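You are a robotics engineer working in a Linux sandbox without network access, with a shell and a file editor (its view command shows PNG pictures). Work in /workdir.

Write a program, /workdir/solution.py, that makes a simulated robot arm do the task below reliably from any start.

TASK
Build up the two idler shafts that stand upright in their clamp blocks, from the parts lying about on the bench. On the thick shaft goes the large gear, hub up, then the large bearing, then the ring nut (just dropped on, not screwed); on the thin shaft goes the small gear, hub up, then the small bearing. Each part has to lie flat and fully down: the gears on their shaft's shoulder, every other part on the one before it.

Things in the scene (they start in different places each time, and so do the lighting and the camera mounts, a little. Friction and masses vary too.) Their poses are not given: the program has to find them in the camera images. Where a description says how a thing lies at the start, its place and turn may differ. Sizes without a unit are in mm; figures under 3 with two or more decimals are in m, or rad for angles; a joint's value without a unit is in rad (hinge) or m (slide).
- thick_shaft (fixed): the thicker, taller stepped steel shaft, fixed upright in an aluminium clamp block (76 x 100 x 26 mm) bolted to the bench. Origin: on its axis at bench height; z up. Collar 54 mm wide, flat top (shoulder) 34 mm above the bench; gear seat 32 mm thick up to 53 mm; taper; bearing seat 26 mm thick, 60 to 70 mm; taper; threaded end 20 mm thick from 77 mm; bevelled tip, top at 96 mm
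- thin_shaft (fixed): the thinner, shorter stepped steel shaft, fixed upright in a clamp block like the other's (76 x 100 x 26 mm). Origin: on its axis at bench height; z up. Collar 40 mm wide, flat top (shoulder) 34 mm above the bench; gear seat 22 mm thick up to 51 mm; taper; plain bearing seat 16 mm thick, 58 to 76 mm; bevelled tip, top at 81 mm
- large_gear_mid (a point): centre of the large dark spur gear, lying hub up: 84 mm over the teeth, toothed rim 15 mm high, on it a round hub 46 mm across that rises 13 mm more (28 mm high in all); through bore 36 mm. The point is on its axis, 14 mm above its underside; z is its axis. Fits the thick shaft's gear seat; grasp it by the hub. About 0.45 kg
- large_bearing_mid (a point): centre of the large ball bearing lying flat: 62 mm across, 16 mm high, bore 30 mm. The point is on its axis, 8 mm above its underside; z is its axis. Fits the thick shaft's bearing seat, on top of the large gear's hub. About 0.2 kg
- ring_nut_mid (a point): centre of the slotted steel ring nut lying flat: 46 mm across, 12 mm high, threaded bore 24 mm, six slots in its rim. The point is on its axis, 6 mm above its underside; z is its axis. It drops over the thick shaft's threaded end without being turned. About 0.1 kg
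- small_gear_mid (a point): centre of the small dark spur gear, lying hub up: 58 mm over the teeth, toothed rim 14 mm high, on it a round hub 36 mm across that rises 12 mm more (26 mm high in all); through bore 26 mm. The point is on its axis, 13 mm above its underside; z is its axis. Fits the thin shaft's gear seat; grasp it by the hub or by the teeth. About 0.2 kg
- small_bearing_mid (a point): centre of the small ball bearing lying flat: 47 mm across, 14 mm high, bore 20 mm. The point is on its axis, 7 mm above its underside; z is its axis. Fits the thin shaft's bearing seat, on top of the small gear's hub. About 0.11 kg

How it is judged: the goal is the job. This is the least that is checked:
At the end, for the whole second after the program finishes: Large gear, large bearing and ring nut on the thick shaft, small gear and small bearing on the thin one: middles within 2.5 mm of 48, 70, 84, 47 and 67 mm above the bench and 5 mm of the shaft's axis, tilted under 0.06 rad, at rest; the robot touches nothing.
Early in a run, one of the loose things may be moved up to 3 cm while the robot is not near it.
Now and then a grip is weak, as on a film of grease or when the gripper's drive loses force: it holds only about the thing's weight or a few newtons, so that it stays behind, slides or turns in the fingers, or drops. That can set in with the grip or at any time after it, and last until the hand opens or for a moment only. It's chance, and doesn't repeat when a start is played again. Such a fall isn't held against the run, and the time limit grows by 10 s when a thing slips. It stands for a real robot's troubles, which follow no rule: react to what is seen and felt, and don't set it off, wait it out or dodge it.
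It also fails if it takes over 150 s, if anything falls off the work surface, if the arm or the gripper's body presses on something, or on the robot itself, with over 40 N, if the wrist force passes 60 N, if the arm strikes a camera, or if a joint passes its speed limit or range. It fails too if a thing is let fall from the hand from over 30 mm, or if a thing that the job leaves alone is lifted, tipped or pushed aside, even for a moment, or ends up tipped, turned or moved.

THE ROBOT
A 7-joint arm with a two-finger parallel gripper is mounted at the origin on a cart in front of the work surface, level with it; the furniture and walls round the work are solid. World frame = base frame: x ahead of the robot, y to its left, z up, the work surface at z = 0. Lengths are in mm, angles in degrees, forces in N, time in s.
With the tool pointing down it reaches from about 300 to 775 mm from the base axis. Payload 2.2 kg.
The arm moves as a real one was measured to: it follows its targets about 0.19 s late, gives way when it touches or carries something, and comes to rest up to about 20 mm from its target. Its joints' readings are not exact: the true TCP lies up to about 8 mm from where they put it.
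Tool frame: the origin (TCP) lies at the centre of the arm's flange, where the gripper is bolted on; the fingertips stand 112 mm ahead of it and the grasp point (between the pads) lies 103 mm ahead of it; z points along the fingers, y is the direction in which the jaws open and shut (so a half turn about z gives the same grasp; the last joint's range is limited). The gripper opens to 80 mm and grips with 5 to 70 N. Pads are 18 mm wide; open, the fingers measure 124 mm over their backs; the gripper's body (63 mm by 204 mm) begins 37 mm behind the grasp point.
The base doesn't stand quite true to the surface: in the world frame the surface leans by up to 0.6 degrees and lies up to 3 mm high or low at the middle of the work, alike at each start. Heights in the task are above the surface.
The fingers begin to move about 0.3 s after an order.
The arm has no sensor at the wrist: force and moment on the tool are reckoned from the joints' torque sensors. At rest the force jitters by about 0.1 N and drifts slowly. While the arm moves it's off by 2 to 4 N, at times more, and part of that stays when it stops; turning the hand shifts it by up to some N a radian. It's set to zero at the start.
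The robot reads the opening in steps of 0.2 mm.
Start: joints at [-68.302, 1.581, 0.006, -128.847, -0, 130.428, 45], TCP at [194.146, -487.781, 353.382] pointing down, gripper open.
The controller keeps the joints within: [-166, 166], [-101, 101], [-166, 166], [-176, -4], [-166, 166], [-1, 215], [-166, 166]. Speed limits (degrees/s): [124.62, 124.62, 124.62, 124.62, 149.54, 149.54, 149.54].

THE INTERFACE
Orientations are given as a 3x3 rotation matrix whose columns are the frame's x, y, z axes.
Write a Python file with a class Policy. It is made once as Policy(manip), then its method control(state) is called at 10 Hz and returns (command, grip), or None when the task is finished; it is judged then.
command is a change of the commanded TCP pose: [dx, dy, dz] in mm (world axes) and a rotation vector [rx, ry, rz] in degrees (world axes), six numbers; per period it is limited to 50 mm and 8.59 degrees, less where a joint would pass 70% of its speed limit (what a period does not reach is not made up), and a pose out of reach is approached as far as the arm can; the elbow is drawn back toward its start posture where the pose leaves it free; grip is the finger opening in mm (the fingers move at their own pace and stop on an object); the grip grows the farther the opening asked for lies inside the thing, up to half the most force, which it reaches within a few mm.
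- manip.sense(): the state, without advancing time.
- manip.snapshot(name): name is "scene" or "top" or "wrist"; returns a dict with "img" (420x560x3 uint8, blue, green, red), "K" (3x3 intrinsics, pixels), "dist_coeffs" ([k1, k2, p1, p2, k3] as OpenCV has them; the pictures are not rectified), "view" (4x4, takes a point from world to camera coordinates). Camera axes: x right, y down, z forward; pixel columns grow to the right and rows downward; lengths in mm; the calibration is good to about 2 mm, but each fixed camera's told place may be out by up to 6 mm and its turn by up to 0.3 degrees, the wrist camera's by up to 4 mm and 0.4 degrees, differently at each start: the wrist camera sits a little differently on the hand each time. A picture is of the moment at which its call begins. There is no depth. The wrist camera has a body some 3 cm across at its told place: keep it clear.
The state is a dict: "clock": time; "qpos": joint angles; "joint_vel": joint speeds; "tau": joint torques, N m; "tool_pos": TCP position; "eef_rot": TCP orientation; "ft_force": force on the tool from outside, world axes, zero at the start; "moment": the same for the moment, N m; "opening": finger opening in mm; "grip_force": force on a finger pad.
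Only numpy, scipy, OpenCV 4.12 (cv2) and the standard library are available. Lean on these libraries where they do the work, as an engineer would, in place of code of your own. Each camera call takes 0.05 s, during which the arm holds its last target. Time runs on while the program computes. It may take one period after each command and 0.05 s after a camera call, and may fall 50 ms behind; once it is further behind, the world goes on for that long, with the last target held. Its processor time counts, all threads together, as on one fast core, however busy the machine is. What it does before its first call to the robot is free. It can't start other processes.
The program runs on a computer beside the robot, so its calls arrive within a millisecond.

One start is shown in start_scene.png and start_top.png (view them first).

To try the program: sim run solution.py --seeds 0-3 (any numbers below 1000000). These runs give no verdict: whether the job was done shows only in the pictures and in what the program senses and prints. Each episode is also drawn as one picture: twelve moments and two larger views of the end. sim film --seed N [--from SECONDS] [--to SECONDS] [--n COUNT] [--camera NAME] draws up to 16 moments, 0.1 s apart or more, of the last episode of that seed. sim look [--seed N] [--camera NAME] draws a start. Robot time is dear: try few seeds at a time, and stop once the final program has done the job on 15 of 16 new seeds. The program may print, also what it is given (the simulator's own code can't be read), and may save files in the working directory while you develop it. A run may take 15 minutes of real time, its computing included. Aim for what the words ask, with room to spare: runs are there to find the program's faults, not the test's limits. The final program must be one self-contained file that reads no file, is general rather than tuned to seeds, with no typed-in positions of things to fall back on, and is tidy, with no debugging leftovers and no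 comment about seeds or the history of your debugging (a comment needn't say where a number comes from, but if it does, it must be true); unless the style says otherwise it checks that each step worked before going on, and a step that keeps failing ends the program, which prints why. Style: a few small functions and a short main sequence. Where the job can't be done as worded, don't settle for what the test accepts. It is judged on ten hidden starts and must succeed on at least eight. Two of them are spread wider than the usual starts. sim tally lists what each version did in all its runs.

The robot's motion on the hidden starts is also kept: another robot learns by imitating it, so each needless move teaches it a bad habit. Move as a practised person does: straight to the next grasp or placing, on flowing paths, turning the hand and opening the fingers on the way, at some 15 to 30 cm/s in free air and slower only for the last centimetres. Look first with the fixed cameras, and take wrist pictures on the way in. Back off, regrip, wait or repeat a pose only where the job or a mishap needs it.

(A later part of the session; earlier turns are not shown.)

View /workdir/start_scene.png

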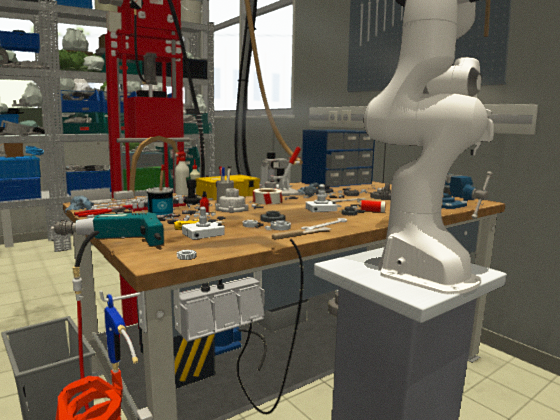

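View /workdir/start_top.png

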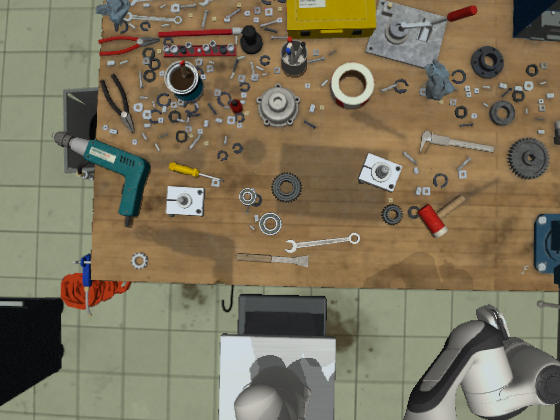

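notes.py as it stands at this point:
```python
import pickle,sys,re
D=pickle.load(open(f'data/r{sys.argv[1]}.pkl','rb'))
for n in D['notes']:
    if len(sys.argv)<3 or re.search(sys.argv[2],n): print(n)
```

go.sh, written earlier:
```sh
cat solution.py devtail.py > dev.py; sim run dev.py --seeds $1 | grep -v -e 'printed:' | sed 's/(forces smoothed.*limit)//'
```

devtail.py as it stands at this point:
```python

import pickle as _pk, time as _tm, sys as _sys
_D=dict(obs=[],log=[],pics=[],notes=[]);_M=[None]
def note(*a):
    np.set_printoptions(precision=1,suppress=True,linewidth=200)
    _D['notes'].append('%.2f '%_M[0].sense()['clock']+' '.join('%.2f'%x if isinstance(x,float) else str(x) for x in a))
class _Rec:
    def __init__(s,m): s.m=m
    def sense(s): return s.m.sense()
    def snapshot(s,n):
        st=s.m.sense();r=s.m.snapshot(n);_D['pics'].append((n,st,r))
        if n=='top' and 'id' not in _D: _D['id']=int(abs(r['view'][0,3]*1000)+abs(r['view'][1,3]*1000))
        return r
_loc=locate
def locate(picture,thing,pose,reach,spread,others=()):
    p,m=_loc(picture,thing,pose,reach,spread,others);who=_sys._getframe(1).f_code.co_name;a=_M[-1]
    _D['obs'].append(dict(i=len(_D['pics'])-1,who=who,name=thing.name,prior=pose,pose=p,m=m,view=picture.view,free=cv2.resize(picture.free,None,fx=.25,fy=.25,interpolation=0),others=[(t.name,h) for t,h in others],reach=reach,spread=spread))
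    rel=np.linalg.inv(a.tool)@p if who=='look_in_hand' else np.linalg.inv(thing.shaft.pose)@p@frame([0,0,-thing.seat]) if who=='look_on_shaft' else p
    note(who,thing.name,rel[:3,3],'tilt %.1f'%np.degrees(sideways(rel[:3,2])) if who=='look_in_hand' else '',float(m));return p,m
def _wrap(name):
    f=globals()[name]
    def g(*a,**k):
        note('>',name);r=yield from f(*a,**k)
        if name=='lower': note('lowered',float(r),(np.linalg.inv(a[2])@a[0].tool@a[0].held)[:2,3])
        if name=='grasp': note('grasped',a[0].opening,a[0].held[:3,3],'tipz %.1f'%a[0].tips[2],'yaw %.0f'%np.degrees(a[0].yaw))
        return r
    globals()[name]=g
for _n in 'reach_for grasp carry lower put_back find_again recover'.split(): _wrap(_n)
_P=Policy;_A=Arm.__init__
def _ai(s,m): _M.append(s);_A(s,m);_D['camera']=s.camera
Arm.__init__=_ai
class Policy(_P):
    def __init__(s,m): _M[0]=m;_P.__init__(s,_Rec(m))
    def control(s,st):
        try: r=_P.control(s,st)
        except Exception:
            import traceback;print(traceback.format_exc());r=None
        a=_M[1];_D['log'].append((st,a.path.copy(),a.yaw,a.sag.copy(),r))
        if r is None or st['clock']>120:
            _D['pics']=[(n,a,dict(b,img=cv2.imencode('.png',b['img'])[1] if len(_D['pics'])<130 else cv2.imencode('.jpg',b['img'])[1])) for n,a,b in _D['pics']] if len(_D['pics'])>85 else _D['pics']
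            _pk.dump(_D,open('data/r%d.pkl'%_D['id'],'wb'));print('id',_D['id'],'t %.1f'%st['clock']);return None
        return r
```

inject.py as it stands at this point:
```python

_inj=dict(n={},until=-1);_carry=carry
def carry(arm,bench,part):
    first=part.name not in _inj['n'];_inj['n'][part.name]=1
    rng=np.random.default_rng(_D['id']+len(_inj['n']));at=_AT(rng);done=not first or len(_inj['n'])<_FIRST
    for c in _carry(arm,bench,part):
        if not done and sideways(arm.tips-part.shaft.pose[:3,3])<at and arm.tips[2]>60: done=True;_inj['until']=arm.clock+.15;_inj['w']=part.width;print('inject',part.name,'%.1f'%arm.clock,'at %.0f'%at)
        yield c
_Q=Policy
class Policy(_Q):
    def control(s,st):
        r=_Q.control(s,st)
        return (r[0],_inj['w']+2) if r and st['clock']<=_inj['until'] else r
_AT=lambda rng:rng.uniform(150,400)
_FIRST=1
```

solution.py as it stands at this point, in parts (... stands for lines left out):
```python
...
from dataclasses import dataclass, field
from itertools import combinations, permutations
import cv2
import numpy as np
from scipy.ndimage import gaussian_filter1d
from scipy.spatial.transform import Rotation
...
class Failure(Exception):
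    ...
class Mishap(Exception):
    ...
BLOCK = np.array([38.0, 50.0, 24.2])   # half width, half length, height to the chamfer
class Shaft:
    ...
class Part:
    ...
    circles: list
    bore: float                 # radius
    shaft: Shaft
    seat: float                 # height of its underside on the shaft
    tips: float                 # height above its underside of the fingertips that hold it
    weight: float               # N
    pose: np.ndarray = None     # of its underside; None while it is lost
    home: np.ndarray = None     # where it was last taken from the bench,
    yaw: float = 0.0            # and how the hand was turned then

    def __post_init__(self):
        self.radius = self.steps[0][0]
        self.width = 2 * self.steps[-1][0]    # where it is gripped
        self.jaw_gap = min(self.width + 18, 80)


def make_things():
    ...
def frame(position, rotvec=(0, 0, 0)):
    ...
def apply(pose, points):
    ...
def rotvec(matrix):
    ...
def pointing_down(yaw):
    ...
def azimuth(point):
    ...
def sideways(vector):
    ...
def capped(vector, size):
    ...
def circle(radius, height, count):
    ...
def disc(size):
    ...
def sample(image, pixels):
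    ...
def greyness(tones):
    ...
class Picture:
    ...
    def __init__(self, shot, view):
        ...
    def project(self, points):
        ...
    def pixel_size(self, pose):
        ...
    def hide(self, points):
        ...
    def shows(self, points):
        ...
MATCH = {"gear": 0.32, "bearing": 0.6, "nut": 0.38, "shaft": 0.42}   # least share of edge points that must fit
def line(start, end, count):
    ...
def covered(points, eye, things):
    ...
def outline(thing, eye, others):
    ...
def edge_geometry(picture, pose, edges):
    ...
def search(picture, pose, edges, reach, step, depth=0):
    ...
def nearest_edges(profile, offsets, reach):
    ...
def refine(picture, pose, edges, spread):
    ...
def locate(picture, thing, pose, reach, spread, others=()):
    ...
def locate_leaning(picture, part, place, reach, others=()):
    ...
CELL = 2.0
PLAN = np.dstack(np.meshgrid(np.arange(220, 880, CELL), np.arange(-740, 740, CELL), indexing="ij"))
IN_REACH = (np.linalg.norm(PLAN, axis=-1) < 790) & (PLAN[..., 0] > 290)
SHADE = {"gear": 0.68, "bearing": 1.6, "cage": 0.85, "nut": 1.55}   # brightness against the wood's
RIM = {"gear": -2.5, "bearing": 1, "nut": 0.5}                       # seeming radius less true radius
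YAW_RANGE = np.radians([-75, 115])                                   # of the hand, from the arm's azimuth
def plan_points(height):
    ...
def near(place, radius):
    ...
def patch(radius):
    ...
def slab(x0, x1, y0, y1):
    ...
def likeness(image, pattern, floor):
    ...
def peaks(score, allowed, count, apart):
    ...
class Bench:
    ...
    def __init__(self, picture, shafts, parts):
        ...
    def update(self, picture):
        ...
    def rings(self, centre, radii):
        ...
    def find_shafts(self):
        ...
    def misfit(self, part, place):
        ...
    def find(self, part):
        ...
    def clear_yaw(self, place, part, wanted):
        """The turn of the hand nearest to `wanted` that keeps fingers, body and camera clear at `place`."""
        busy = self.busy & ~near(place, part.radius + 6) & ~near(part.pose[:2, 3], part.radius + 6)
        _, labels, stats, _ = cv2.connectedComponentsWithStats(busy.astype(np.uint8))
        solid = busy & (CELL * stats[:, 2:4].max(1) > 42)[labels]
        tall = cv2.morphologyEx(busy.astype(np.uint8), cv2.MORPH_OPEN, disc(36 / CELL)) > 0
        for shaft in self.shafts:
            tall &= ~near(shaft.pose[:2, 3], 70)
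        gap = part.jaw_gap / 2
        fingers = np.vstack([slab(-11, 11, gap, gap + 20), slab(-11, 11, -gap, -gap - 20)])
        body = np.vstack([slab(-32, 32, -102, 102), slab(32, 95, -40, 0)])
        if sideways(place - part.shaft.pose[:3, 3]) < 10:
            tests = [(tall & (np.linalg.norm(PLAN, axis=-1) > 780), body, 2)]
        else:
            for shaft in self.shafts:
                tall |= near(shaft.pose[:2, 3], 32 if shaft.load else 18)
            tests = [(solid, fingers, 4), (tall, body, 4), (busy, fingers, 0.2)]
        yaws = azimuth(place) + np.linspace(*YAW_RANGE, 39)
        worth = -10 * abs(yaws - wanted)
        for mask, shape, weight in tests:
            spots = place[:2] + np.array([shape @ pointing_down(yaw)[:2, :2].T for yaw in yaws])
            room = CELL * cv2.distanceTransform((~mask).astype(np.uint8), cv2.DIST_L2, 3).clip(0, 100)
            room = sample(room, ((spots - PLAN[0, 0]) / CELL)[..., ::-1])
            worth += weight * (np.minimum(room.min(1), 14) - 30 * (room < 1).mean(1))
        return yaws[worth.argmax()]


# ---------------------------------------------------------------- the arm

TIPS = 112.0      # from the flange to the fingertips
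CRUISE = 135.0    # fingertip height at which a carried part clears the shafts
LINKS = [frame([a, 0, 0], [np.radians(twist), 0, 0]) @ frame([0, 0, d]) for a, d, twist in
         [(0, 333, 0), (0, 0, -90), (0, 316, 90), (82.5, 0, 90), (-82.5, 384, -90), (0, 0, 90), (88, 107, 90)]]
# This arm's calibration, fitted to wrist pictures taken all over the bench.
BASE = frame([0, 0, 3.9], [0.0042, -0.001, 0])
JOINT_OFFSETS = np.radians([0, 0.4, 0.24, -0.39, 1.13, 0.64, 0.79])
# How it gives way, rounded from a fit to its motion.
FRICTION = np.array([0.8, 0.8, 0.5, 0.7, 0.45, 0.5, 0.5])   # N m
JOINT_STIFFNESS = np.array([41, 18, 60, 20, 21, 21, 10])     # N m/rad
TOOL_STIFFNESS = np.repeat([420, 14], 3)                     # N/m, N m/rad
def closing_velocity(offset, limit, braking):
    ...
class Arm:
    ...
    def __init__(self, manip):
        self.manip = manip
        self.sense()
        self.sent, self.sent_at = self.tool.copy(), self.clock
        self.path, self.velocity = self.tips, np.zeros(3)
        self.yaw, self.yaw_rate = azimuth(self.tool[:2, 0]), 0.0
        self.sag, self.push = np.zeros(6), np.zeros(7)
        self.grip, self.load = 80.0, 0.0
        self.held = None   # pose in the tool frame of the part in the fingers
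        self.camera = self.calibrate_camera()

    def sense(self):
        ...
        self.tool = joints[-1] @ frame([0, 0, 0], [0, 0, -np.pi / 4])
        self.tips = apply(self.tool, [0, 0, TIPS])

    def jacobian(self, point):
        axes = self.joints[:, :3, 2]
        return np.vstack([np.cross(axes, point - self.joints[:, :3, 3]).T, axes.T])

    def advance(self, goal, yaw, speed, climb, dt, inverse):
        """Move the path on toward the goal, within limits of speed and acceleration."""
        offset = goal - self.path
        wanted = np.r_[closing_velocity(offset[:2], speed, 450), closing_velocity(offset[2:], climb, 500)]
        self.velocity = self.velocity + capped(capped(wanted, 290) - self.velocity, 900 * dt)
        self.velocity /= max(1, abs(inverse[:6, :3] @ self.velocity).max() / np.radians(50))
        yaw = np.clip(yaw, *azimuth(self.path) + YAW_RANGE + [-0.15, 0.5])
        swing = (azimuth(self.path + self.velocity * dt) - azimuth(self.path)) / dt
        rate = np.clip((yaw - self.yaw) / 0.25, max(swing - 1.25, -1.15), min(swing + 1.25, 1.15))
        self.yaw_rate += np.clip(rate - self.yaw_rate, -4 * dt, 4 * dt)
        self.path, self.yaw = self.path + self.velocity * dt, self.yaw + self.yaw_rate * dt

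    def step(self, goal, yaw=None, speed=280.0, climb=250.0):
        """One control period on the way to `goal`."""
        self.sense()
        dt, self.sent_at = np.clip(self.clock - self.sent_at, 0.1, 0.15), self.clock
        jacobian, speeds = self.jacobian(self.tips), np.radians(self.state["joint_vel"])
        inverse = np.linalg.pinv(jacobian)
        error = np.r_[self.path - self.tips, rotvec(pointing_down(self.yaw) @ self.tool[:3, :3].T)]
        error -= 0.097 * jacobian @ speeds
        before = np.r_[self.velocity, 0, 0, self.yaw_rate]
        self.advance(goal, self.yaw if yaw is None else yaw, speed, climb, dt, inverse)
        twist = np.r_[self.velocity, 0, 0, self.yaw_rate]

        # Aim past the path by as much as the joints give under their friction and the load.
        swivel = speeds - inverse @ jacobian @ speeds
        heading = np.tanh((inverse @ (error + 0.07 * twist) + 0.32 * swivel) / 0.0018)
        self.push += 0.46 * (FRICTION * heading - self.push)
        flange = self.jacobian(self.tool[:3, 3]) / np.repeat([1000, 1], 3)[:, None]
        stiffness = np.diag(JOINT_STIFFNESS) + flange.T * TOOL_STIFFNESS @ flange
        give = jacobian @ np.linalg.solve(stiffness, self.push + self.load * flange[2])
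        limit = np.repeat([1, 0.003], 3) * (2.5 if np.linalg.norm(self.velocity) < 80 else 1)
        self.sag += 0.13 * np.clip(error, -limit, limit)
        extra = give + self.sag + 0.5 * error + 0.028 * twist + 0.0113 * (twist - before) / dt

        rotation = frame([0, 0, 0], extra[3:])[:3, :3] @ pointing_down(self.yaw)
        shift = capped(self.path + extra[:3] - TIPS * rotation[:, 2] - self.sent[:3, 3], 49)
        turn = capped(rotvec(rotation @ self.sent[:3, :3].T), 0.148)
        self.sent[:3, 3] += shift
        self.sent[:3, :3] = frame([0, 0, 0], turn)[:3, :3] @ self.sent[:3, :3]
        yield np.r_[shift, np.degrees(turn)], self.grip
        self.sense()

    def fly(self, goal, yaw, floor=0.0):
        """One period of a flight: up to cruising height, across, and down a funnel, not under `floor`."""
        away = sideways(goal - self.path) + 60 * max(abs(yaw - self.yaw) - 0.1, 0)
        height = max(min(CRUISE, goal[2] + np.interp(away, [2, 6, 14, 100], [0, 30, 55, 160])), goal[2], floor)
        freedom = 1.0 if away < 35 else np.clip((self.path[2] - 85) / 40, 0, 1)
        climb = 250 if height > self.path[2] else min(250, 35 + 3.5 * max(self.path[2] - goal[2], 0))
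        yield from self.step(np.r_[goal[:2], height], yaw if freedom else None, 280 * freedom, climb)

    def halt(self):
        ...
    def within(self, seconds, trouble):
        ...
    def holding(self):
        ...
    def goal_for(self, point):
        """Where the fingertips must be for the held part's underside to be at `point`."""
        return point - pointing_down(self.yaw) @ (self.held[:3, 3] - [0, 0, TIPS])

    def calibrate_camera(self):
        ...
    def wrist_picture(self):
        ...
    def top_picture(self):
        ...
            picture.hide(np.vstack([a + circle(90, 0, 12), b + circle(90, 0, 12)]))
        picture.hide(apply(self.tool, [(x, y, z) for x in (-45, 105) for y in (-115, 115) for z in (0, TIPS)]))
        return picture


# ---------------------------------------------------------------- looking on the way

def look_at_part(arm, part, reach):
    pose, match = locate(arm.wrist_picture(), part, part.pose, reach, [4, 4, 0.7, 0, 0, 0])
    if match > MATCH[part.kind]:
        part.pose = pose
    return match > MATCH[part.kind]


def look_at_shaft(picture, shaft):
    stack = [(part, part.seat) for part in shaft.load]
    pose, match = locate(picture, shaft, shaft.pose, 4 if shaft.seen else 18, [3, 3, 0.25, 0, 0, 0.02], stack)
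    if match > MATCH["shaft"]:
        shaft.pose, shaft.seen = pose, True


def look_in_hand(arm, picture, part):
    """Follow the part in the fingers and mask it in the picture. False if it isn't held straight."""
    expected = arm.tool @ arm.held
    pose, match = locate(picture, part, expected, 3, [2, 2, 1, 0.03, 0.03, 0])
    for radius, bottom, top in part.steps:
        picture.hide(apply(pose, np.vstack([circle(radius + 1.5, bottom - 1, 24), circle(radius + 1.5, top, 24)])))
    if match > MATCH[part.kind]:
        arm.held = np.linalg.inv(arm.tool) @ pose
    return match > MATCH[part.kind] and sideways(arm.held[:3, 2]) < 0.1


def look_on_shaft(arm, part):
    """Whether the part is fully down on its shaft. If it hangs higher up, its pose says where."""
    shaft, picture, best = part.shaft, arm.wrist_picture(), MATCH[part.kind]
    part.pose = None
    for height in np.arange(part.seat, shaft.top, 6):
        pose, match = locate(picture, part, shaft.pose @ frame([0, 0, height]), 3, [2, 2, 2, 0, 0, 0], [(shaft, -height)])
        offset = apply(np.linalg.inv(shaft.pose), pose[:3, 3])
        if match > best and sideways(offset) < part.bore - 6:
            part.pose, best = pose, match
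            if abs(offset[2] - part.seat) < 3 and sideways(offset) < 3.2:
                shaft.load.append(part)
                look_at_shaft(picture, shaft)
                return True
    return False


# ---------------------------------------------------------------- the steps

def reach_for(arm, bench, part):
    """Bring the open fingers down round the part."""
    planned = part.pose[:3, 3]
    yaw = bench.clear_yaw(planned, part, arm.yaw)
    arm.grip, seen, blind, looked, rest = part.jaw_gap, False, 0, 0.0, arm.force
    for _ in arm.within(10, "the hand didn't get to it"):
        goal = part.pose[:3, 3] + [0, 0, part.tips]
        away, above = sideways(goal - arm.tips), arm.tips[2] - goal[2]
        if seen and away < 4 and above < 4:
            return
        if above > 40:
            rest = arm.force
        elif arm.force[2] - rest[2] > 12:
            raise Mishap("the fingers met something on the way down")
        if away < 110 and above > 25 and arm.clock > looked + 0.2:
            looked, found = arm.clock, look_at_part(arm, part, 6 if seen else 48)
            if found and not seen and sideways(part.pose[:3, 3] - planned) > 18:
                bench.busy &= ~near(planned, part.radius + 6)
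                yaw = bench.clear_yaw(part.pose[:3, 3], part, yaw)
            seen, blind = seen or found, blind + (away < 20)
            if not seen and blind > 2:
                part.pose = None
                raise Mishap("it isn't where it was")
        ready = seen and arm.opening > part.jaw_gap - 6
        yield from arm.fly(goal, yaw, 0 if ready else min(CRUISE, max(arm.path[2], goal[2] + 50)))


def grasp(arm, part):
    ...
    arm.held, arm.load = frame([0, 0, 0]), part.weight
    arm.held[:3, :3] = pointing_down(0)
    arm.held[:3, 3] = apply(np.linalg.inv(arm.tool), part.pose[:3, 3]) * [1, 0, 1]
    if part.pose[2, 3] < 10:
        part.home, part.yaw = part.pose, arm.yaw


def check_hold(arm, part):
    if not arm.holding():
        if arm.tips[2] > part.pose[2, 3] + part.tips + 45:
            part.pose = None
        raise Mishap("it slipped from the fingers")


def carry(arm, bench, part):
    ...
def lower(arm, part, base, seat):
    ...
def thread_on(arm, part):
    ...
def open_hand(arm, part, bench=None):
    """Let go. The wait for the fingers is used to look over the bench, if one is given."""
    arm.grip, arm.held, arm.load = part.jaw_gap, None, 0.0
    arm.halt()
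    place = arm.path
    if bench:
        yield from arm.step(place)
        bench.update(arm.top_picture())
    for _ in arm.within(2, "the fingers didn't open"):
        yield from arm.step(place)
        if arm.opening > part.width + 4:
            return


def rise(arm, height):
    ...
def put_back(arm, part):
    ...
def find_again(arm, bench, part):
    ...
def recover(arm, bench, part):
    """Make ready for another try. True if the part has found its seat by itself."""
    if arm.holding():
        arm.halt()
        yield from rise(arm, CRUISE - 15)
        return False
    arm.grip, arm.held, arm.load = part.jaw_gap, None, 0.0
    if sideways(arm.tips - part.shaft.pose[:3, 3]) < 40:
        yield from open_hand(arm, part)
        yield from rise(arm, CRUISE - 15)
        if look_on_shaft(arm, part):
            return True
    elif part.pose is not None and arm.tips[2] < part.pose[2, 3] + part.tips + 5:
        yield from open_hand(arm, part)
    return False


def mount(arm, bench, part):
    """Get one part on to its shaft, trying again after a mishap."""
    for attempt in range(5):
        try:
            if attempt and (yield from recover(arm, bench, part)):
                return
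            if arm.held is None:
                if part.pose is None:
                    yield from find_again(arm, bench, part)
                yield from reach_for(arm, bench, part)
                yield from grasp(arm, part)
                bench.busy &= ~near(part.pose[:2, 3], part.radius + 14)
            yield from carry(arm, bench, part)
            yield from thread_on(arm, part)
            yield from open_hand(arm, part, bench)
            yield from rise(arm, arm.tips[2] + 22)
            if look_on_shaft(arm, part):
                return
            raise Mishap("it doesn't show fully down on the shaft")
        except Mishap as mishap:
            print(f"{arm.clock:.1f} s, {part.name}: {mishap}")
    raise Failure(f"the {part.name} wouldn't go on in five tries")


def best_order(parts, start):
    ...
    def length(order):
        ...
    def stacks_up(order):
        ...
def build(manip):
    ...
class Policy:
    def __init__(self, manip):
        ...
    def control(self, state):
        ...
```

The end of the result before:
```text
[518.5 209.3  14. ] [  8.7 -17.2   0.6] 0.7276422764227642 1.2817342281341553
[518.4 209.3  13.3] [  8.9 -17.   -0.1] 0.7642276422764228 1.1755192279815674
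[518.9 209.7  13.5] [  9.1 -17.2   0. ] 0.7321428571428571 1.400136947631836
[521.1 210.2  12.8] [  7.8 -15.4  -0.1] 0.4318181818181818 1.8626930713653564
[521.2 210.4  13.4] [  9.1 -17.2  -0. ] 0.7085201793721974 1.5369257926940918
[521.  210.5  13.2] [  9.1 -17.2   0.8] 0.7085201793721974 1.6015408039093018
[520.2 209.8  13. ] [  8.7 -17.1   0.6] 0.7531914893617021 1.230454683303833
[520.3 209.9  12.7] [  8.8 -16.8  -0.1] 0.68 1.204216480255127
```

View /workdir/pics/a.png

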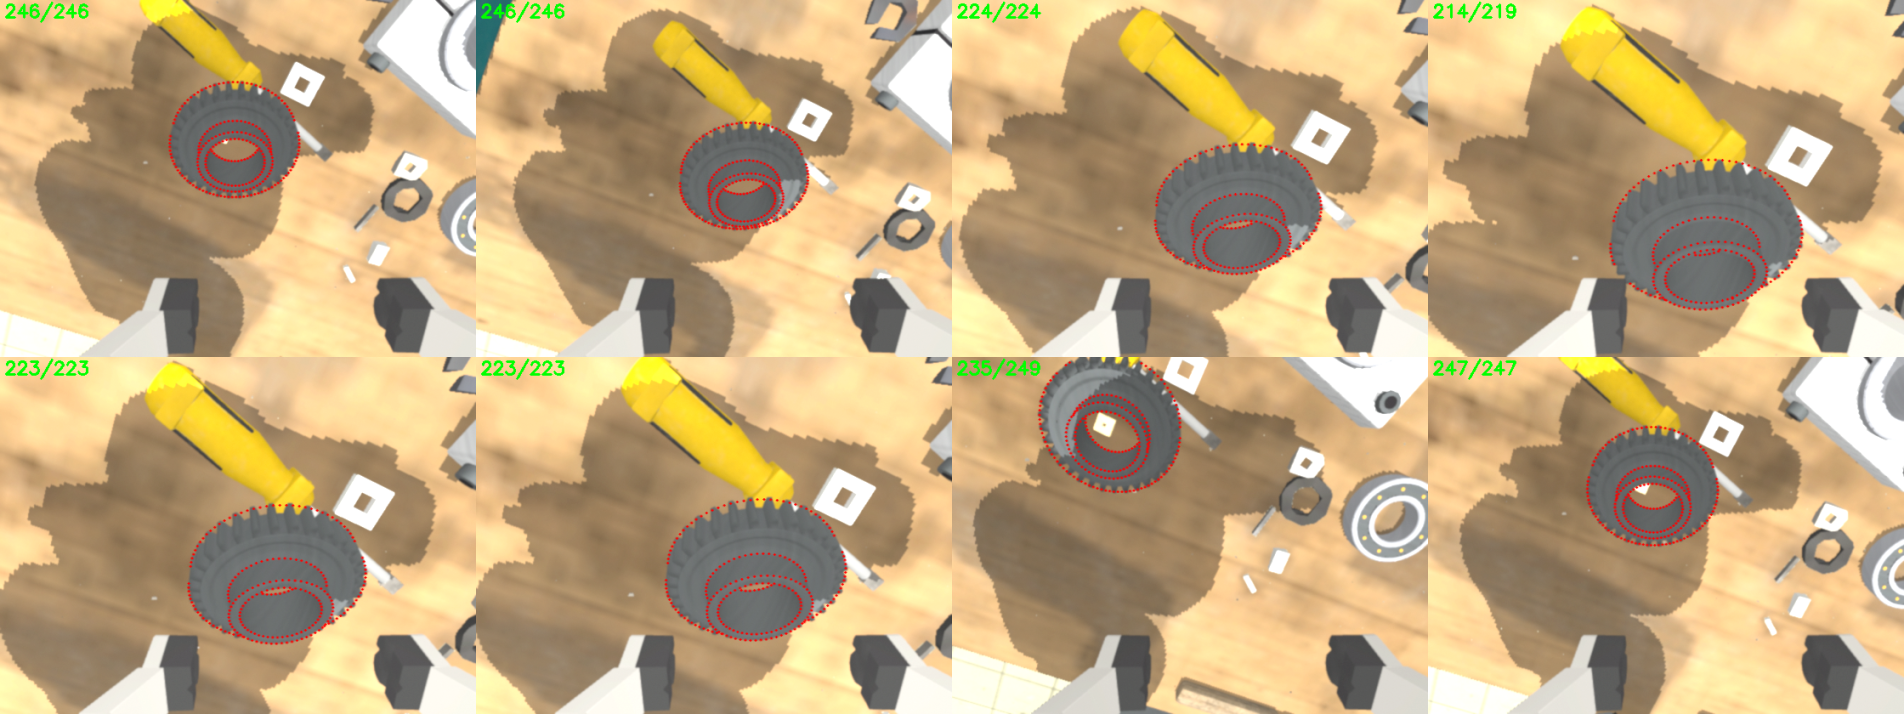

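```bash
cd /workdir; python3 - <<'E'
s=open('solution.py').read()
def rep(a,b):
    global s
    assert a in s,a
    s=s.replace(a,b)
def between(a,b,new):
    global s
    i=s.index(a);j=s.index(b,i);s=s[:i]+new+s[j:]
rep("    yaw: float = 0.0            # and how the hand was turned then\n","    yaw: float = 0.0            # and how the hand was turned then\n    fallen: bool = False        # so that it may not lie flat\n")
rep("where it was last taken from the bench","where it was first taken from the bench")
# leaning hand
rep("        self.sag, self.push = np.zeros(6), np.zeros(7)\n","        self.lean, self.lean_goal = np.zeros(3), np.zeros(3)   # rotation vectors, from pointing down\n        self.sag, self.push = np.zeros(6), np.zeros(7)\n")
rep("    def advance(self","    def attitude(self):\n        return frame([0, 0, 0], self.lean)[:3, :3] @ pointing_down(self.yaw)\n\n    def advance(self")
rep("self.yaw + self.yaw_rate * dt\n","self.yaw + self.yaw_rate * dt\n        self.lean = self.lean + capped(self.lean_goal - self.lean, 0.5 * dt)\n")
rep("rotvec(pointing_down(self.yaw) @ self.tool","rotvec(self.attitude() @ self.tool")
between("        rotation = frame([0, 0, 0], extra[3:])","        self.sense()\n\n    def fly",'''        rotation = frame([0, 0, 0], extra[3:])[:3, :3] @ self.attitude()
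        shift = self.path + extra[:3] - TIPS * rotation[:, 2] - self.sent[:3, 3]
        command = np.r_[shift, rotvec(rotation @ self.sent[:3, :3].T)]
        joint_steps = np.linalg.pinv(self.jacobian(self.tool[:3, 3])) @ command
        command /= max(1, np.linalg.norm(command[:3]) / 49, np.linalg.norm(command[3:]) / 0.148, *abs(joint_steps) / JOINT_STEP)
        self.sent[:3, 3] += command[:3]
        self.sent[:3, :3] = frame([0, 0, 0], command[3:])[:3, :3] @ self.sent[:3, :3]
        yield np.r_[command[:3], np.degrees(command[3:])], self.grip
''')
rep("# This arm's calibration","JOINT_STEP = np.radians([7, 7, 7, 7, 8.5, 8.5, 8.5])   # per period, safely under what the controller would cut short\n# This arm's calibration")
rep("max(swing - 1.25, -1.15), min(swing + 1.25, 1.15)","max(swing - 1.1, -1.1), min(swing + 1.1, 1.1)")
rep("60 * max(abs(yaw - self.yaw) - 0.1, 0)","60 * (max(abs(yaw - self.yaw) - 0.1, 0) + sideways(self.lean_goal - self.lean))")
rep("        return point - pointing_down(self.yaw) @ (self.held","        return point - self.attitude() @ (self.held")
between("def look_at_part","def look_at_shaft",'''def look_at_part(arm, bench, part, reach, leaning=False):
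    picture = arm.wrist_picture()
    if leaning:
        pose, match = locate_leaning(picture, part, part.pose[:3, 3] * [1, 1, 0], reach)
    else:
        pose, match = locate(picture, part, part.pose, reach, [4, 4, 2, 0.04, 0.04, 0] if part.fallen else [4, 4, 0.6, 0, 0, 0])
    others = [other.pose for other in bench.parts if other is not part and other.pose is not None]
    found = match > MATCH[part.kind] and all(np.linalg.norm((pose - other)[:3, 3]) > 10 + 10 * (pose[2, 3] < 20) for other in others)
    if found:
        part.pose = pose
    return found


''')
rep('''    if match > MATCH[part.kind]:
        arm.held = np.linalg.inv(arm.tool) @ pose
    return match > MATCH[part.kind] and sideways''','''    if match < 0.7 * MATCH[part.kind]:
        return False
    arm.held = np.linalg.inv(arm.tool) @ pose
    return sideways''')
between("def reach_for","def check_hold",'''def hand_turn(arm, bench, part):
    """The yaw for grasping a part. For one that leans, the hand leans too, a finger at each level side."""
    place, axis = part.pose[:3, 3], part.pose[:3, 2]
    if sideways(axis) < 0.08:
        arm.lean_goal = np.zeros(3)
        return bench.clear_yaw(place, part, arm.yaw)
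    arm.lean_goal = capped(np.cross([0, 0, 1], axis), 0.4)
    least = azimuth(place) + YAW_RANGE[0]
    return least + (azimuth(axis) - least) % np.pi


def reach_for(arm, bench, part):
    """Bring the open fingers down round the part."""
    planned, yaw = part.pose[:3, 3], hand_turn(arm, bench, part)
    arm.grip, seen, blind, looked, rest = part.jaw_gap, False, 0, 0.0, arm.force
    for _ in arm.within(12, "the hand didn't get to it"):
        goal = apply(part.pose, [0, 0, part.tips])
        away, above = sideways(goal - arm.tips), arm.tips[2] - goal[2]
        if seen and away < 4 and above < 4:
            return
        if above > 40:
            rest = arm.force
        elif arm.force[2] - rest[2] > 12:
            raise Mishap("the fingers met something on the way down")
        if away < 110 and above > 25 and arm.clock > looked + 0.2:
            looked, found = arm.clock, look_at_part(arm, bench, part, 6 if seen else 48, leaning=blind == 3)
            if found and not seen and (part.fallen or sideways(part.pose[:3, 3] - planned) > 18):
                bench.busy &= ~near(planned, part.radius + 6)
                yaw = hand_turn(arm, bench, part)
            seen = found or seen and not (part.fallen and above > 50)
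            blind = 0 if seen else blind + (away < 20)
            if blind > 3:
                part.pose = None
                raise Mishap("it isn't where it was expected")
        ready = seen and arm.opening > part.jaw_gap - 6
        yield from arm.fly(goal, yaw, 0 if ready else min(CRUISE, max(arm.path[2], goal[2] + 50 + 20 * blind)))


def grasp(arm, part):
    goal = apply(part.pose, [0, 0, part.tips])
    arm.grip = part.width - 12
    for _ in arm.within(1.2, "the fingers got no firm grip"):
        yield from arm.step(goal, climb=40)
        if arm.state["grip_force"] > 20:
            break
    if abs(arm.opening - part.width) > 4:
        raise Mishap("the fingers closed on something of another width")
    arm.held, arm.load, arm.lean_goal = np.linalg.inv(arm.tool) @ part.pose, part.weight, np.zeros(3)
    arm.held[1, 3] = 0   # the jaws centre it
    if part.home is None:
        part.home, part.yaw = part.pose, arm.yaw


''')
rep('''        if arm.tips[2] > part.pose[2, 3] + part.tips + 45:
            part.pose = None
''','''        part.pose, part.fallen = frame(arm.tips * [1, 1, 0]), True
''')
rep('''                look_at_shaft(picture, shaft)
                return True
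    return False
''','''                look_at_shaft(picture, shaft)
                return True
    return False


def look_on_tip(arm, part):
    """Note the part's pose if it hangs askew on its shaft's tip."""
    tip = apply(part.shaft.pose, [0, 0, part.shaft.top])
    pose, match = locate_leaning(arm.wrist_picture(), part, tip - [0, 0, 12 + part.radius / 3], 10)
    if match > MATCH[part.kind] and sideways(pose[:3, 3] - tip) < part.bore and pose[2, 3] > part.seat + 3:
        part.pose = pose
''')
rep('''            return True
    elif part.pose is not None and arm.tips[2] < part.pose[2, 3] + part.tips + 5:
        yield from open_hand(arm, part)
''','''            return True
        part.fallen = True
        if part.pose is None:
            look_on_tip(arm, part)
    elif arm.tips[2] < part.tips + 20 and arm.velocity[2] <= 0:
        yield from open_hand(arm, part)
''')
rep("    arm.grip, arm.held, arm.load = part.jaw_gap, None, 0.0\n    if sideways(arm.tips","    arm.grip, arm.held, arm.load, arm.lean_goal = part.jaw_gap, None, 0.0, np.zeros(3)\n    if sideways(arm.tips")
rep("for attempt in range(5):","for attempt in range(7):");rep("in five tries","in seven tries")
open('solution.py','w').write(s)
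s=open('devtail.py').read()
s=s.replace("    _D['obs'].append(","    if who in('locate_leaning','<listcomp>'): return p,m\n    _D['obs'].append(")
s=s.replace("def _wrap","_ll=locate_leaning\ndef locate_leaning(*a):\n    p,m=_ll(*a);note('leaning',p[:3,3],np.degrees(rotvec(p[:3,:3])),float(m));return p,m\ndef _wrap")
s=s.replace("if who=='look_in_hand' else '',","if who in('look_in_hand','look_at_part') else '',").replace("st['clock']>120","st['clock']>145")
open('devtail.py','w').write(s)
E
cat solution.py devtail.py inject.py > dev.py;  sim run dev.py --seeds 10; sed -i 's/uniform(150,400)/uniform(5,130)/' inject.py; cat solution.py devtail.py inject.py > dev.py;  sim run dev.py --seeds 11-13
```

```text
seed 10: ran (78.36 s, 4.91 s of it while the program computed)
  peaks (forces smoothed over 0.04 s; joint_speed as a share of its limit): {'wrist_N': 14.72, 'joint_speed': 0.56}
  printed:
    inject small gear 3.7 at 362
    4.4 s, small gear: it slipped from the fingers
    inject small bearing 17.9 at 270
    18.6 s, small bearing: it slipped from the fingers
    20.1 s, small bearing: it isn't where it was expected
    inject large gear 32.7 at 357
    33.3 s, large gear: it slipped from the fingers
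    inject large bearing 43.6 at 270
    inject ring nut 48.8 at 196
    49.5 s, ring nut: it slipped from the fingers
    52.9 s, ring nut: the fingers got no firm grip
    64.8 s, ring nut: it isn't where it was expected
    68.3 s, ring nut: the fingers got no firm grip
    70.2 s, ring nut: it isn't where it was expected
    73.1 s, ring nut: the fingers got no firm grip
    76.9 s, ring nut: the fingers got no firm grip
    Stopped: the ring nut wouldn't go on in seven tries
    id 529125 t 76.9
seed 10 drawn, picture: /workdir/pics/film_31_10.png
1 run
seed 11: ran (39.23 s, 0.63 s of it while the program computed)
  peaks (forces smoothed over 0.04 s; joint_speed as a share of its limit): {'wrist_N': 7.57, 'joint_speed': 0.51}
  printed:
    inject small gear 4.5 at 15
    5.2 s, small gear: it slipped from the fingers
    inject large gear 10.7 at 20
    11.4 s, large gear: it slipped from the fingers
    inject large bearing 16.6 at 114
    17.3 s, large bearing: it slipped from the fingers
    inject small bearing 31.0 at 81
    31.7 s, small bearing: it slipped from the fingers
    inject ring nut 36.3 at 95
    37.0 s, ring nut: it slipped from the fingers
    id 545830 t 37.9
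seed 12: ran (49.55 s, 1.75 s of it while the program computed)
  peaks (forces smoothed over 0.04 s; joint_speed as a share of its limit): {'wrist_N': 9.78, 'joint_speed': 0.49}
  printed:
    inject large gear 4.6 at 59
    5.4 s, large gear: it slipped from the fingers
    inject small gear 10.6 at 116
    11.3 s, small gear: it slipped from the fingers
    inject small bearing 15.8 at 77
    16.5 s, small bearing: it slipped from the fingers
    inject large bearing 22.6 at 101
    23.3 s, large bearing: it slipped from the fingers
    inject ring nut 36.8 at 94
    37.5 s, ring nut: it slipped from the fingers
    39.2 s, ring nut: it isn't where it was expected
    id 547466 t 47.7
seed 13: ran (37.04 s, 0.29 s of it while the program computed)
  peaks (forces smoothed over 0.04 s; joint_speed as a share of its limit): {'wrist_N': 7.59, 'joint_speed': 0.5}
  printed:
    4.4 s, small gear: it slipped from the fingers
    inject large gear 14.4 at 37
    15.2 s, large gear: it slipped from the fingers
    inject small bearing 21.6 at 41
    22.2 s, small bearing: it slipped from the fingers
    inject large bearing 28.0 at 67
    28.7 s, large bearing: it slipped from the fingers
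    inject ring nut 33.8 at 71
    34.5 s, ring nut: it slipped from the fingers
    id 517517 t 35.7
seed 11 drawn, picture: /workdir/pics/film_34_11.png
seed 12 drawn, picture: /workdir/pics/film_34_12.png
seed 13 drawn, picture: /workdir/pics/film_34_13.png
3 run
```

```bash
cd /workdir && wc solution.py && cat solution.py | head -420
```

```bash
cd /workdir && cat solution.py | tail -n +421
```

```bash
cd /workdir && python3 notes.py 529125 | awk '$1>44' | cut -c1-220; cat devtail.py inject.py go.sh rep.py; ls pics | tail -20; sim tally
```

View /workdir/pics/film_31_10.png

```text
  873  5367 41636 solution.py
"""Builds up two idler shafts from the gears, bearings and ring nut that lie on the bench.

The top camera finds everything roughly. On the way in, the wrist camera fits edge models to the
part, to the part in the fingers and to the shaft. Each part is then lowered by feel and checked.
Lengths are in mm and angles in rad; the bench top is z = 0.
"""
from dataclasses import dataclass, field
from itertools import combinations, permutations

import cv2
import numpy as np
from scipy.ndimage import gaussian_filter1d
from scipy.spatial.transform import Rotation

cv2.setNumThreads(1)


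class Failure(Exception):
    """The job can't go on."""


class Mishap(Exception):
    """This try at a part has gone wrong."""


# ---------------------------------------------------------------- the things

BLOCK = np.array([38.0, 50.0, 24.2])   # half width, half length, height to the chamfer


@dataclass(eq=False)
class Shaft:
    name: str
    steps: list                 # radius, bottom and top of each of its cylinders
    circles: list               # radius and height of the edges that a camera sees
    top: float
    pose: np.ndarray = None     # of its foot
    seen: bool = False          # by the wrist camera
    load: list = field(default_factory=list)
    kind = "shaft"
    bore = 0.0


@dataclass(eq=False)
class Part:
    name: str
    kind: str
    steps: list
    circles: list
    bore: float                 # radius
    shaft: Shaft
    seat: float                 # height of its underside on the shaft
    tips: float                 # height above its underside of the fingertips that hold it
    weight: float               # N
    pose: np.ndarray = None     # of its underside; None while it is lost
    home: np.ndarray = None     # where it was first taken from the bench,
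    yaw: float = 0.0            # and how the hand was turned then
    fallen: bool = False        # so that it may not lie flat

    def __post_init__(self):
        self.radius = self.steps[0][0]
        self.width = 2 * self.steps[-1][0]    # where it is gripped
        self.jaw_gap = min(self.width + 18, 80)


def make_things():
    thick = Shaft("thick shaft", [(27, 26, 34), (16, 34, 53), (13, 60, 70), (10, 77, 91)],
                  [(27, 26), (27, 32.5), (16, 34), (16, 52.5), (13, 60), (13, 70), (10, 77), (10, 91), (1.8, 96)], 96)
    thin = Shaft("thin shaft", [(20, 26, 34), (11, 34, 51), (8, 58, 76)],
                 [(20, 26), (20, 32.5), (11, 34), (11, 51), (8, 58), (8, 76), (1.8, 81)], 81)
    return [thick, thin], [
        Part("large gear", "gear", [(42, 0, 15), (23, 15, 28)],
             [(41.3, 2.8), (41.3, 13.7), (23, 15.7), (22.8, 27.8), (18, 1.4), (18, 27.5)], 18, thick, 34, 19, 4.4),
        Part("large bearing", "bearing", [(31, 0, 16)],
             [(30.7, 1.2), (30.7, 15.6), (15.1, 0.9), (15, 15.6), (19.1, 16), (27.15, 16)], 15, thick, 62, 4, 2.0),
        Part("ring nut", "nut", [(23, 0, 12)],
             [(22.8, 1.5), (22.8, 10), (12.1, 1.9), (11.75, 11.1)], 12, thick, 78, 3, 1.0),
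        Part("small gear", "gear", [(29, 0, 14), (18, 14, 26)],
             [(28.5, 2.8), (28.5, 12.4), (18, 14.5), (17.9, 26), (13.1, 1.2), (13.1, 25.6)], 13, thin, 34, 17.5, 2.0),
        Part("small bearing", "bearing", [(23.5, 0, 14)],
             [(23.2, 1.4), (23.3, 13.6), (10.1, 1.1), (10, 13.6), (13.5, 14), (20.3, 14)], 10, thin, 60, 3, 1.1),
    ]


# ---------------------------------------------------------------- geometry and pictures

def frame(position, rotvec=(0, 0, 0)):
    pose = np.eye(4)
    pose[:3, :3] = cv2.Rodrigues(np.array(rotvec, float))[0]
    pose[:3, 3] = position
    return pose


def apply(pose, points):
    return np.asarray(points) @ pose[:3, :3].T + pose[:3, 3]


def rotvec(matrix):
    return Rotation.from_matrix(matrix).as_rotvec()


def pointing_down(yaw):
    c, s = np.cos(yaw), np.sin(yaw)
    return np.array([[c, s, 0], [s, -c, 0], [0, 0, -1]])


def azimuth(point):
    return np.arctan2(point[1], point[0])


def sideways(vector):
    return np.hypot(vector[0], vector[1])


def capped(vector, size):
    return vector * min(1, size / max(np.linalg.norm(vector), 1e-9))


def circle(radius, height, count):
    angle = np.linspace(0, 2 * np.pi, count, endpoint=False)
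    return np.c_[radius * np.cos(angle), radius * np.sin(angle), np.full(count, height)]


def disc(size):
    return cv2.getStructuringElement(cv2.MORPH_ELLIPSE, (int(size) | 1,) * 2)


def sample(image, pixels):
    flat = pixels.reshape(len(pixels), -1, 2).astype(np.float32)
    values = cv2.remap(image, flat, None, cv2.INTER_LINEAR, borderMode=cv2.BORDER_REPLICATE)
    return values.reshape(pixels.shape[:-1] + image.shape[2:])


def greyness(tones):
    """1 on metal and 0 on wood, in light or in shadow."""
    return np.clip((0.36 - tones[..., 1] / (tones[..., 0] + 5)) / 0.3, 0, 1)


class Picture:
    """A snapshot as brightness and warmth (red less blue), with a mask of what is in the way."""

    def __init__(self, shot, view):
        self.K, self.k1, self.view = shot["K"], shot["dist_coeffs"][0], view
        self.eye = np.linalg.inv(view)[:3, 3]
        self.tones = cv2.transform(shot["img"].astype(np.float32), np.array([[1 / 3] * 3, [-1, 0, 1]]))
        self.free = np.full(shot["img"].shape[:2], 255, np.uint8)

    def project(self, points):
        x, y, z = np.moveaxis(apply(self.view, points), -1, 0)
        z = np.maximum(z, 1)
        scale = (1 + self.k1 * np.minimum((x * x + y * y) / (z * z), 2)) / z
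        return np.stack([self.K[0, 0] * scale * x + self.K[0, 2], self.K[1, 1] * scale * y + self.K[1, 2]], -1)

    def pixel_size(self, pose):
        return apply(self.view, pose[:3, 3])[2] / self.K[0, 0]

    def hide(self, points):
        cv2.fillConvexPoly(self.free, cv2.convexHull(self.project(points).astype(np.int32)), 0)

    def shows(self, points):
        pixels = self.project(points)
        inside = ((pixels > 5) & (pixels < np.array(self.free.shape[::-1]) - 6)).all(-1)
        return inside & (sample(self.free, pixels) == 255)


# ---------------------------------------------------------------- fitting edge models

MATCH = {"gear": 0.32, "bearing": 0.6, "nut": 0.38, "shaft": 0.42}   # least share of edge points that must fit


def line(start, end, count):
    """Edge points as rows of point, tangent, and whether the edge is a gear's toothed rim."""
    points = np.linspace(start, end, count + 2)
    return np.c_[points[1:-1], np.tile(points[1] - points[0], (count, 1)), np.zeros(count)]


def covered(points, eye, things):
    """Which points are hidden from the eye by `things`, pairs of a thing and its height on the axis."""
    hidden = np.zeros(len(points), bool)
    for thing, lift in things:
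        for radius, bottom, top in thing.steps:
            rise = np.linspace(np.maximum(bottom + lift, points[:, 2] + 3), top + lift, 5) - points[:, 2]
            ray = points[:, :2] + (eye - points)[:, :2] * (rise / (eye[2] - points[:, 2]))[..., None]
            off = np.linalg.norm(ray, axis=-1)
            hidden |= ((off < radius - 0.7) & (off > thing.bore)).any(0) & (points[:, 2] + 2.5 < top + lift)
    return hidden


def outline(thing, eye, others):
    """The thing's edges that show from `eye`, all in the thing's own frame."""
    rows = []
    for radius, height in thing.circles:
        points = circle(radius, height, int(12 + 2 * radius))
        toothed = thing.kind == "gear" and radius > thing.radius - 2
        if toothed and height > 5:
            points = points[points[:, :2] @ eye[:2] < radius ** 2]
        rows.append(np.c_[points, np.cross([0, 0, 1], points), np.full(len(points), toothed)])
    if thing.kind == "shaft":
        corners = BLOCK * [[1, 1, 1], [-1, 1, 1], [-1, -1, 1], [1, -1, 1]]
        for a, b in zip(corners, np.roll(corners, 1, 0)):
            middle = (a + b)[:2] / 2
            silhouette = [1, 1, (eye[:2] - middle) @ middle < 0]
            rows.append(line(a * silhouette, b * silhouette, 30))
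    rows = np.vstack(rows)
    return rows[~covered(rows[:, :3], eye, [(thing, 0), *others])]


def edge_geometry(picture, pose, edges):
    """Pixels and unit normals of the edge points, and their motion per mm or rad of the pose."""
    points = edges[:, :3]
    pixels = picture.project(apply(pose, points))
    slope = np.stack([picture.project(apply(pose, points + e)) - pixels for e in np.eye(3)], -1)
    along = np.einsum("nij,nj->ni", slope, edges[:, 3:6])
    normals = along[:, ::-1] * [1, -1] / np.linalg.norm(along, axis=1, keepdims=True)
    return pixels, normals, np.concatenate([slope, np.cross(points[:, None], slope)], -1)


def search(picture, pose, edges, reach, step, depth=0):
    """The shift of the pose with most contrast across the edges. Shadows on wood don't count."""
    side, up = np.arange(-reach, reach + 0.01, step), np.arange(-depth, depth + 0.01, step)
    shifts = np.stack(np.meshgrid(side, side, up), -1).reshape(-1, 3) @ pose[:3, :3]
    pixels, normals, slope = edge_geometry(picture, pose, edges)
    blur = max(1.0, 0.6 * step / picture.pixel_size(pose))
    tones = cv2.GaussianBlur(picture.tones, (0, 0), blur)
    grey = greyness(tones)
    both = cv2.merge([np.log(tones[..., 0] + 10), grey])
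    dx, dy = (cv2.Sobel(both, -1, *order, scale=blur / 8) for order in ((1, 0), (0, 1)))
    dx[..., 0] *= grey
    dy[..., 0] *= grey
    g = sample(cv2.merge([dx, dy]), pixels[:, None] + shifts @ slope[:, :, :3].transpose(0, 2, 1))
    nx, ny = normals.T[:, :, None].astype(np.float32)
    across = abs(g[..., 0] * nx + g[..., 2] * ny) + abs(g[..., 1] * nx + g[..., 3] * ny)
    along = abs(g[..., 0] * ny - g[..., 2] * nx) + abs(g[..., 1] * ny - g[..., 3] * nx)
    return pose @ frame(shifts[((across - along) / (across + along + 0.06)).mean(0).argmax()])


def nearest_edges(profile, offsets, reach):
    """Place and contrast of the best edge in each row of tones, sampled at half pixels."""
    contrast, offsets = np.linalg.norm(profile[:, 4:] - profile[:, :-4], axis=-1), offsets[2:-2]
    peak = 1 + (contrast * np.exp(-(offsets / reach) ** 2))[:, 1:-1].argmax(1)
    before, top, after = (contrast[np.arange(len(peak)), peak + k] for k in (-1, 0, 1))
    return offsets[peak] + np.clip((after - before) / np.maximum(8 * top - 4 * before - 4 * after, 1e-3), -1, 1), top


def refine(picture, pose, edges, spread):
    """Pull the edges on to the picture's; `spread` says how freely each of the six axes may move.

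    Gives the pose and the share of edge points that fit.
    """
    toothed, toothless = edges[:, 6, None, None] > 0, picture.tones
    if toothed.any():
        toothless = cv2.morphologyEx(picture.tones, cv2.MORPH_OPEN, disc(9 / picture.pixel_size(pose)))
    moved, spread = np.zeros(6), np.array(spread, float)
    for reach in (6, 4, 3):
        pixels, normals, slope = edge_geometry(picture, pose @ frame(*np.split(moved * spread, 2)), edges)
        offsets = np.arange(-reach - 1, reach + 1.1, 0.5)
        places = pixels[:, None] + offsets[:, None] * normals[:, None]
        profile = np.where(toothed, sample(toothless, places), sample(picture.tones, places))
        miss, contrast = nearest_edges(profile, offsets, reach)
        rows, step = np.einsum("ni,nij->nj", normals, slope) * spread, np.zeros(6)
        for scale in np.geomspace(reach / 2, 0.6, 4):
            weight = 0.2 * contrast ** 2 / (contrast ** 2 + 36) / (1 + ((miss - rows @ step) / scale) ** 2) ** 2
            step = np.linalg.solve((rows.T * weight) @ rows + np.eye(6), (rows.T * weight) @ miss - moved)
        moved += step
    return pose @ frame(*np.split(moved * spread, 2)), np.mean((abs(miss - rows @ step) < 1) & (contrast > 4))


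def locate(picture, thing, pose, reach, spread, others=()):
    """Fit a thing within `reach` of `pose`. Gives its pose and the match, 0 if it is out of sight."""
    for coarse in (True, False)[not reach:]:
        edges = outline(thing, apply(np.linalg.inv(pose), picture.eye), others)
        shown = picture.shows(apply(pose, edges[:, :3]))
        if shown.sum() < (0.65 * len(shown) if reach > 20 else 45):
            return pose, 0.0
        if coarse:
            pose = search(picture, pose, edges[shown][::2], reach, max(reach / 20, 1.0))
    return refine(picture, pose, edges[shown], spread)


def locate_leaning(picture, part, place, reach, others=()):
    """Fit a part that may have fallen against something, its low edge at the height of `place`."""
    fits, loose = [], [4, 4, 5, 0.1, 0.1, 0]
    for lean in [np.zeros(3), *circle(0.2, 0, 6), *circle(0.42, 0, 10), *circle(0.65, 0, 12)]:
        pose = frame(place + [0, 0, 3 + part.radius * np.sin(sideways(lean))], lean)
        fits.append(locate(picture, part, pose, reach, loose, others))
    fits.sort(key=lambda fit: -fit[1])
    for _ in range(3):
        fits = [locate(picture, part, pose, 0, loose, others) for pose, _ in fits[:5]]
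    return max(fits, key=lambda fit: fit[1])


# ---------------------------------------------------------------- the bench from above

CELL = 2.0
PLAN = np.dstack(np.meshgrid(np.arange(220, 880, CELL), np.arange(-740, 740, CELL), indexing="ij"))
IN_REACH = (np.linalg.norm(PLAN, axis=-1) < 790) & (PLAN[..., 0] > 290)
SHADE = {"gear": 0.68, "bearing": 1.6, "cage": 0.85, "nut": 1.55}   # brightness against the wood's
RIM = {"gear": -2.5, "bearing": 1, "nut": 0.5}                       # seeming radius less true radius
YAW_RANGE = np.radians([-75, 115])                                   # of the hand, from the arm's azimuth


def plan_points(height):
    return np.dstack([PLAN, np.full(IN_REACH.shape, height)])


def near(place, radius):
    return np.hypot(PLAN[..., 0] - place[0], PLAN[..., 1] - place[1]) < radius


def patch(radius):
    side = CELL * np.arange(-int(radius / CELL), int(radius / CELL) + 1)
    return np.meshgrid(side, side, indexing="ij")


def slab(x0, x1, y0, y1):
    return np.stack(np.meshgrid(np.linspace(x0, x1, 9), np.linspace(y0, y1, 15)), -1).reshape(-1, 2)


def likeness(image, pattern, floor):
    """Normalised correlation, in which contrast well under `floor` counts for little."""
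    pattern = cv2.GaussianBlur(pattern.astype(np.float32), (0, 0), 0.8)
    pattern = (pattern - pattern.mean()) / pattern.std() / pattern.size
    variance = cv2.blur(image ** 2, pattern.shape) - cv2.blur(image, pattern.shape) ** 2
    return cv2.filter2D(image, -1, pattern) / np.sqrt(variance + floor ** 2)


def peaks(score, allowed, count, apart):
    score, cells = np.where(allowed, score, -1), []
    for _ in range(count):
        cells.append(np.unravel_index(score.argmax(), score.shape))
        cv2.circle(score, tuple(map(int, cells[-1][::-1])), int(apart / CELL), -1, -1)
    return [cell for cell in cells if allowed[cell]]


class Bench:
    """What the top camera tells: where things roughly are, and where there is room for the hand."""

    def __init__(self, picture, shafts, parts):
        self.shafts, self.parts, self.busy = shafts, parts, np.zeros(IN_REACH.shape, bool)
        self.update(picture)
        self.find_shafts()
        for part in parts:
            part.pose = self.find(part)

    def update(self, picture):
        self.picture, points = picture, plan_points(12)
        self.plan, self.shown = sample(picture.tones, picture.project(points)), picture.shows(points)
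        light = (40 * np.log(self.plan[..., 0] + 10)).astype(np.uint8)
        not_wood = (greyness(self.plan) > 0.4) | (self.plan[..., 1] > self.plan[..., 0])
        stands_out = cv2.absdiff(light, cv2.medianBlur(light, 31)) > 6
        self.busy = np.where(self.shown, not_wood | stands_out, self.busy)

    def rings(self, centre, radii):
        """The tones on level circles round a point, a row for each radius."""
        return sample(self.picture.tones, self.picture.project(centre + radii[:, None, None] * circle(1, 0, 40)))

    def find_shafts(self):
        plan = sample(self.picture.tones, self.picture.project(plan_points(BLOCK[2])))
        bright = greyness(plan) * np.minimum(plan[..., 0], 1.3 * np.median(plan[IN_REACH, 0]))
        (x, y), turns = patch(70), np.radians(np.arange(0, 180, 10))
        scores = np.array([likeness(bright, (abs(x * np.cos(a) + y * np.sin(a)) < BLOCK[0])
                                    & (abs(y * np.cos(a) - x * np.sin(a)) < BLOCK[1]), 20) for a in turns])
        cells = peaks(scores.max(0), IN_REACH & (np.linalg.norm(PLAN, axis=-1) < 770), 2, 100)
        if min(scores[:, i, j].max() for i, j in cells) < 0.6:
            raise Failure("the two clamp blocks don't show in the top picture")
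        blocks = [frame([*PLAN[i, j], 0], [0, 0, turns[scores[:, i, j].argmax()]]) for i, j in cells]
        lights = [np.median(self.rings(apply(block, [0, 0, 34]), np.arange(10, 36, 2))[..., 0], axis=1) for block in blocks]
        darker_first = np.argsort([light.mean() / light[-2] for light in lights])   # the thick shaft covers more
        for shaft, n in zip(self.shafts, darker_first):
            shaft.pose = locate(self.picture, shaft, blocks[n], 0, [4, 4, 0, 0, 0, 0.1])[0]

    def misfit(self, part, place):
        """How far greyness and shade, from a place outward, are from those of the part lying there."""
        radii = np.arange(part.bore - 5, part.radius + 8)
        metal = (radii > part.bore - 1) & (radii < part.radius + RIM[part.kind])
        shade = np.where(metal, SHADE[part.kind], 1)
        if part.kind == "bearing":
            shade[(radii > part.circles[-2][0]) & (radii < part.circles[-1][0])] = SHADE["cage"]
        wanted = gaussian_filter1d(np.c_[metal, np.log(shade)], 1.5, axis=0)
        tones = self.rings([*place, part.steps[0][2]], radii)
        light = np.median(tones[..., 0], axis=1) + 1
        squares = (np.c_[greyness(tones).mean(1), np.log(light / light[-1])] - wanted) ** 2
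        squares[radii <= part.bore] *= 0.3   # anything may show through the bore
        return np.sqrt(squares.mean())

    def find(self, part):
        """The pose of the ring on the bench that looks most like the part, or None."""
        r = np.hypot(*patch(part.radius + 6))
        score = likeness(greyness(self.plan), (r > part.bore) & (r < part.radius + RIM[part.kind]), 0.15)
        same_size = [other for other in self.parts if abs(other.radius - part.radius) < 1]
        best, pose = 0.3, None
        for cell in peaks(score, IN_REACH & self.shown & (score > 0.55), 6, 30):
            misfits = {other: self.misfit(other, PLAN[cell]) for other in same_size}
            cost = misfits[part] + 0.3 * (1 - score[cell])
            if cost < best and misfits[part] == min(misfits.values()):
                best, pose = cost, frame([*PLAN[cell], 0])
        return pose

    def clear_yaw(self, place, part, wanted):
        """The turn of the hand nearest to `wanted` that keeps fingers, body and camera clear at `place`."""
        busy = self.busy & ~near(place, part.radius + 6) & ~near(part.pose[:2, 3], part.radius + 6)
        _, labels, stats, _ = cv2.connectedComponentsWithStats(busy.astype(np.uint8))
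        solid = busy & (CELL * stats[:, 2:4].max(1) > 42)[labels]
        tall = cv2.morphologyEx(busy.astype(np.uint8), cv2.MORPH_OPEN, disc(36 / CELL)) > 0
        for shaft in self.shafts:
            tall &= ~near(shaft.pose[:2, 3], 70)
        gap = part.jaw_gap / 2
        fingers = np.vstack([slab(-11, 11, gap, gap + 20), slab(-11, 11, -gap, -gap - 20)])
        body = np.vstack([slab(-32, 32, -102, 102), slab(32, 95, -40, 0)])
        if sideways(place - part.shaft.pose[:3, 3]) < 10:
            tests = [(tall & (np.linalg.norm(PLAN, axis=-1) > 780), body, 2)]
        else:
            for shaft in self.shafts:
                tall |= near(shaft.pose[:2, 3], 32 if shaft.load else 18)
            tests = [(solid, fingers, 4), (tall, body, 4), (busy, fingers, 0.2)]
        yaws = azimuth(place) + np.linspace(*YAW_RANGE, 39)
        worth = -10 * abs(yaws - wanted)
        for mask, shape, weight in tests:
            spots = place[:2] + np.array([shape @ pointing_down(yaw)[:2, :2].T for yaw in yaws])
            room = CELL * cv2.distanceTransform((~mask).astype(np.uint8), cv2.DIST_L2, 3).clip(0, 100)
```

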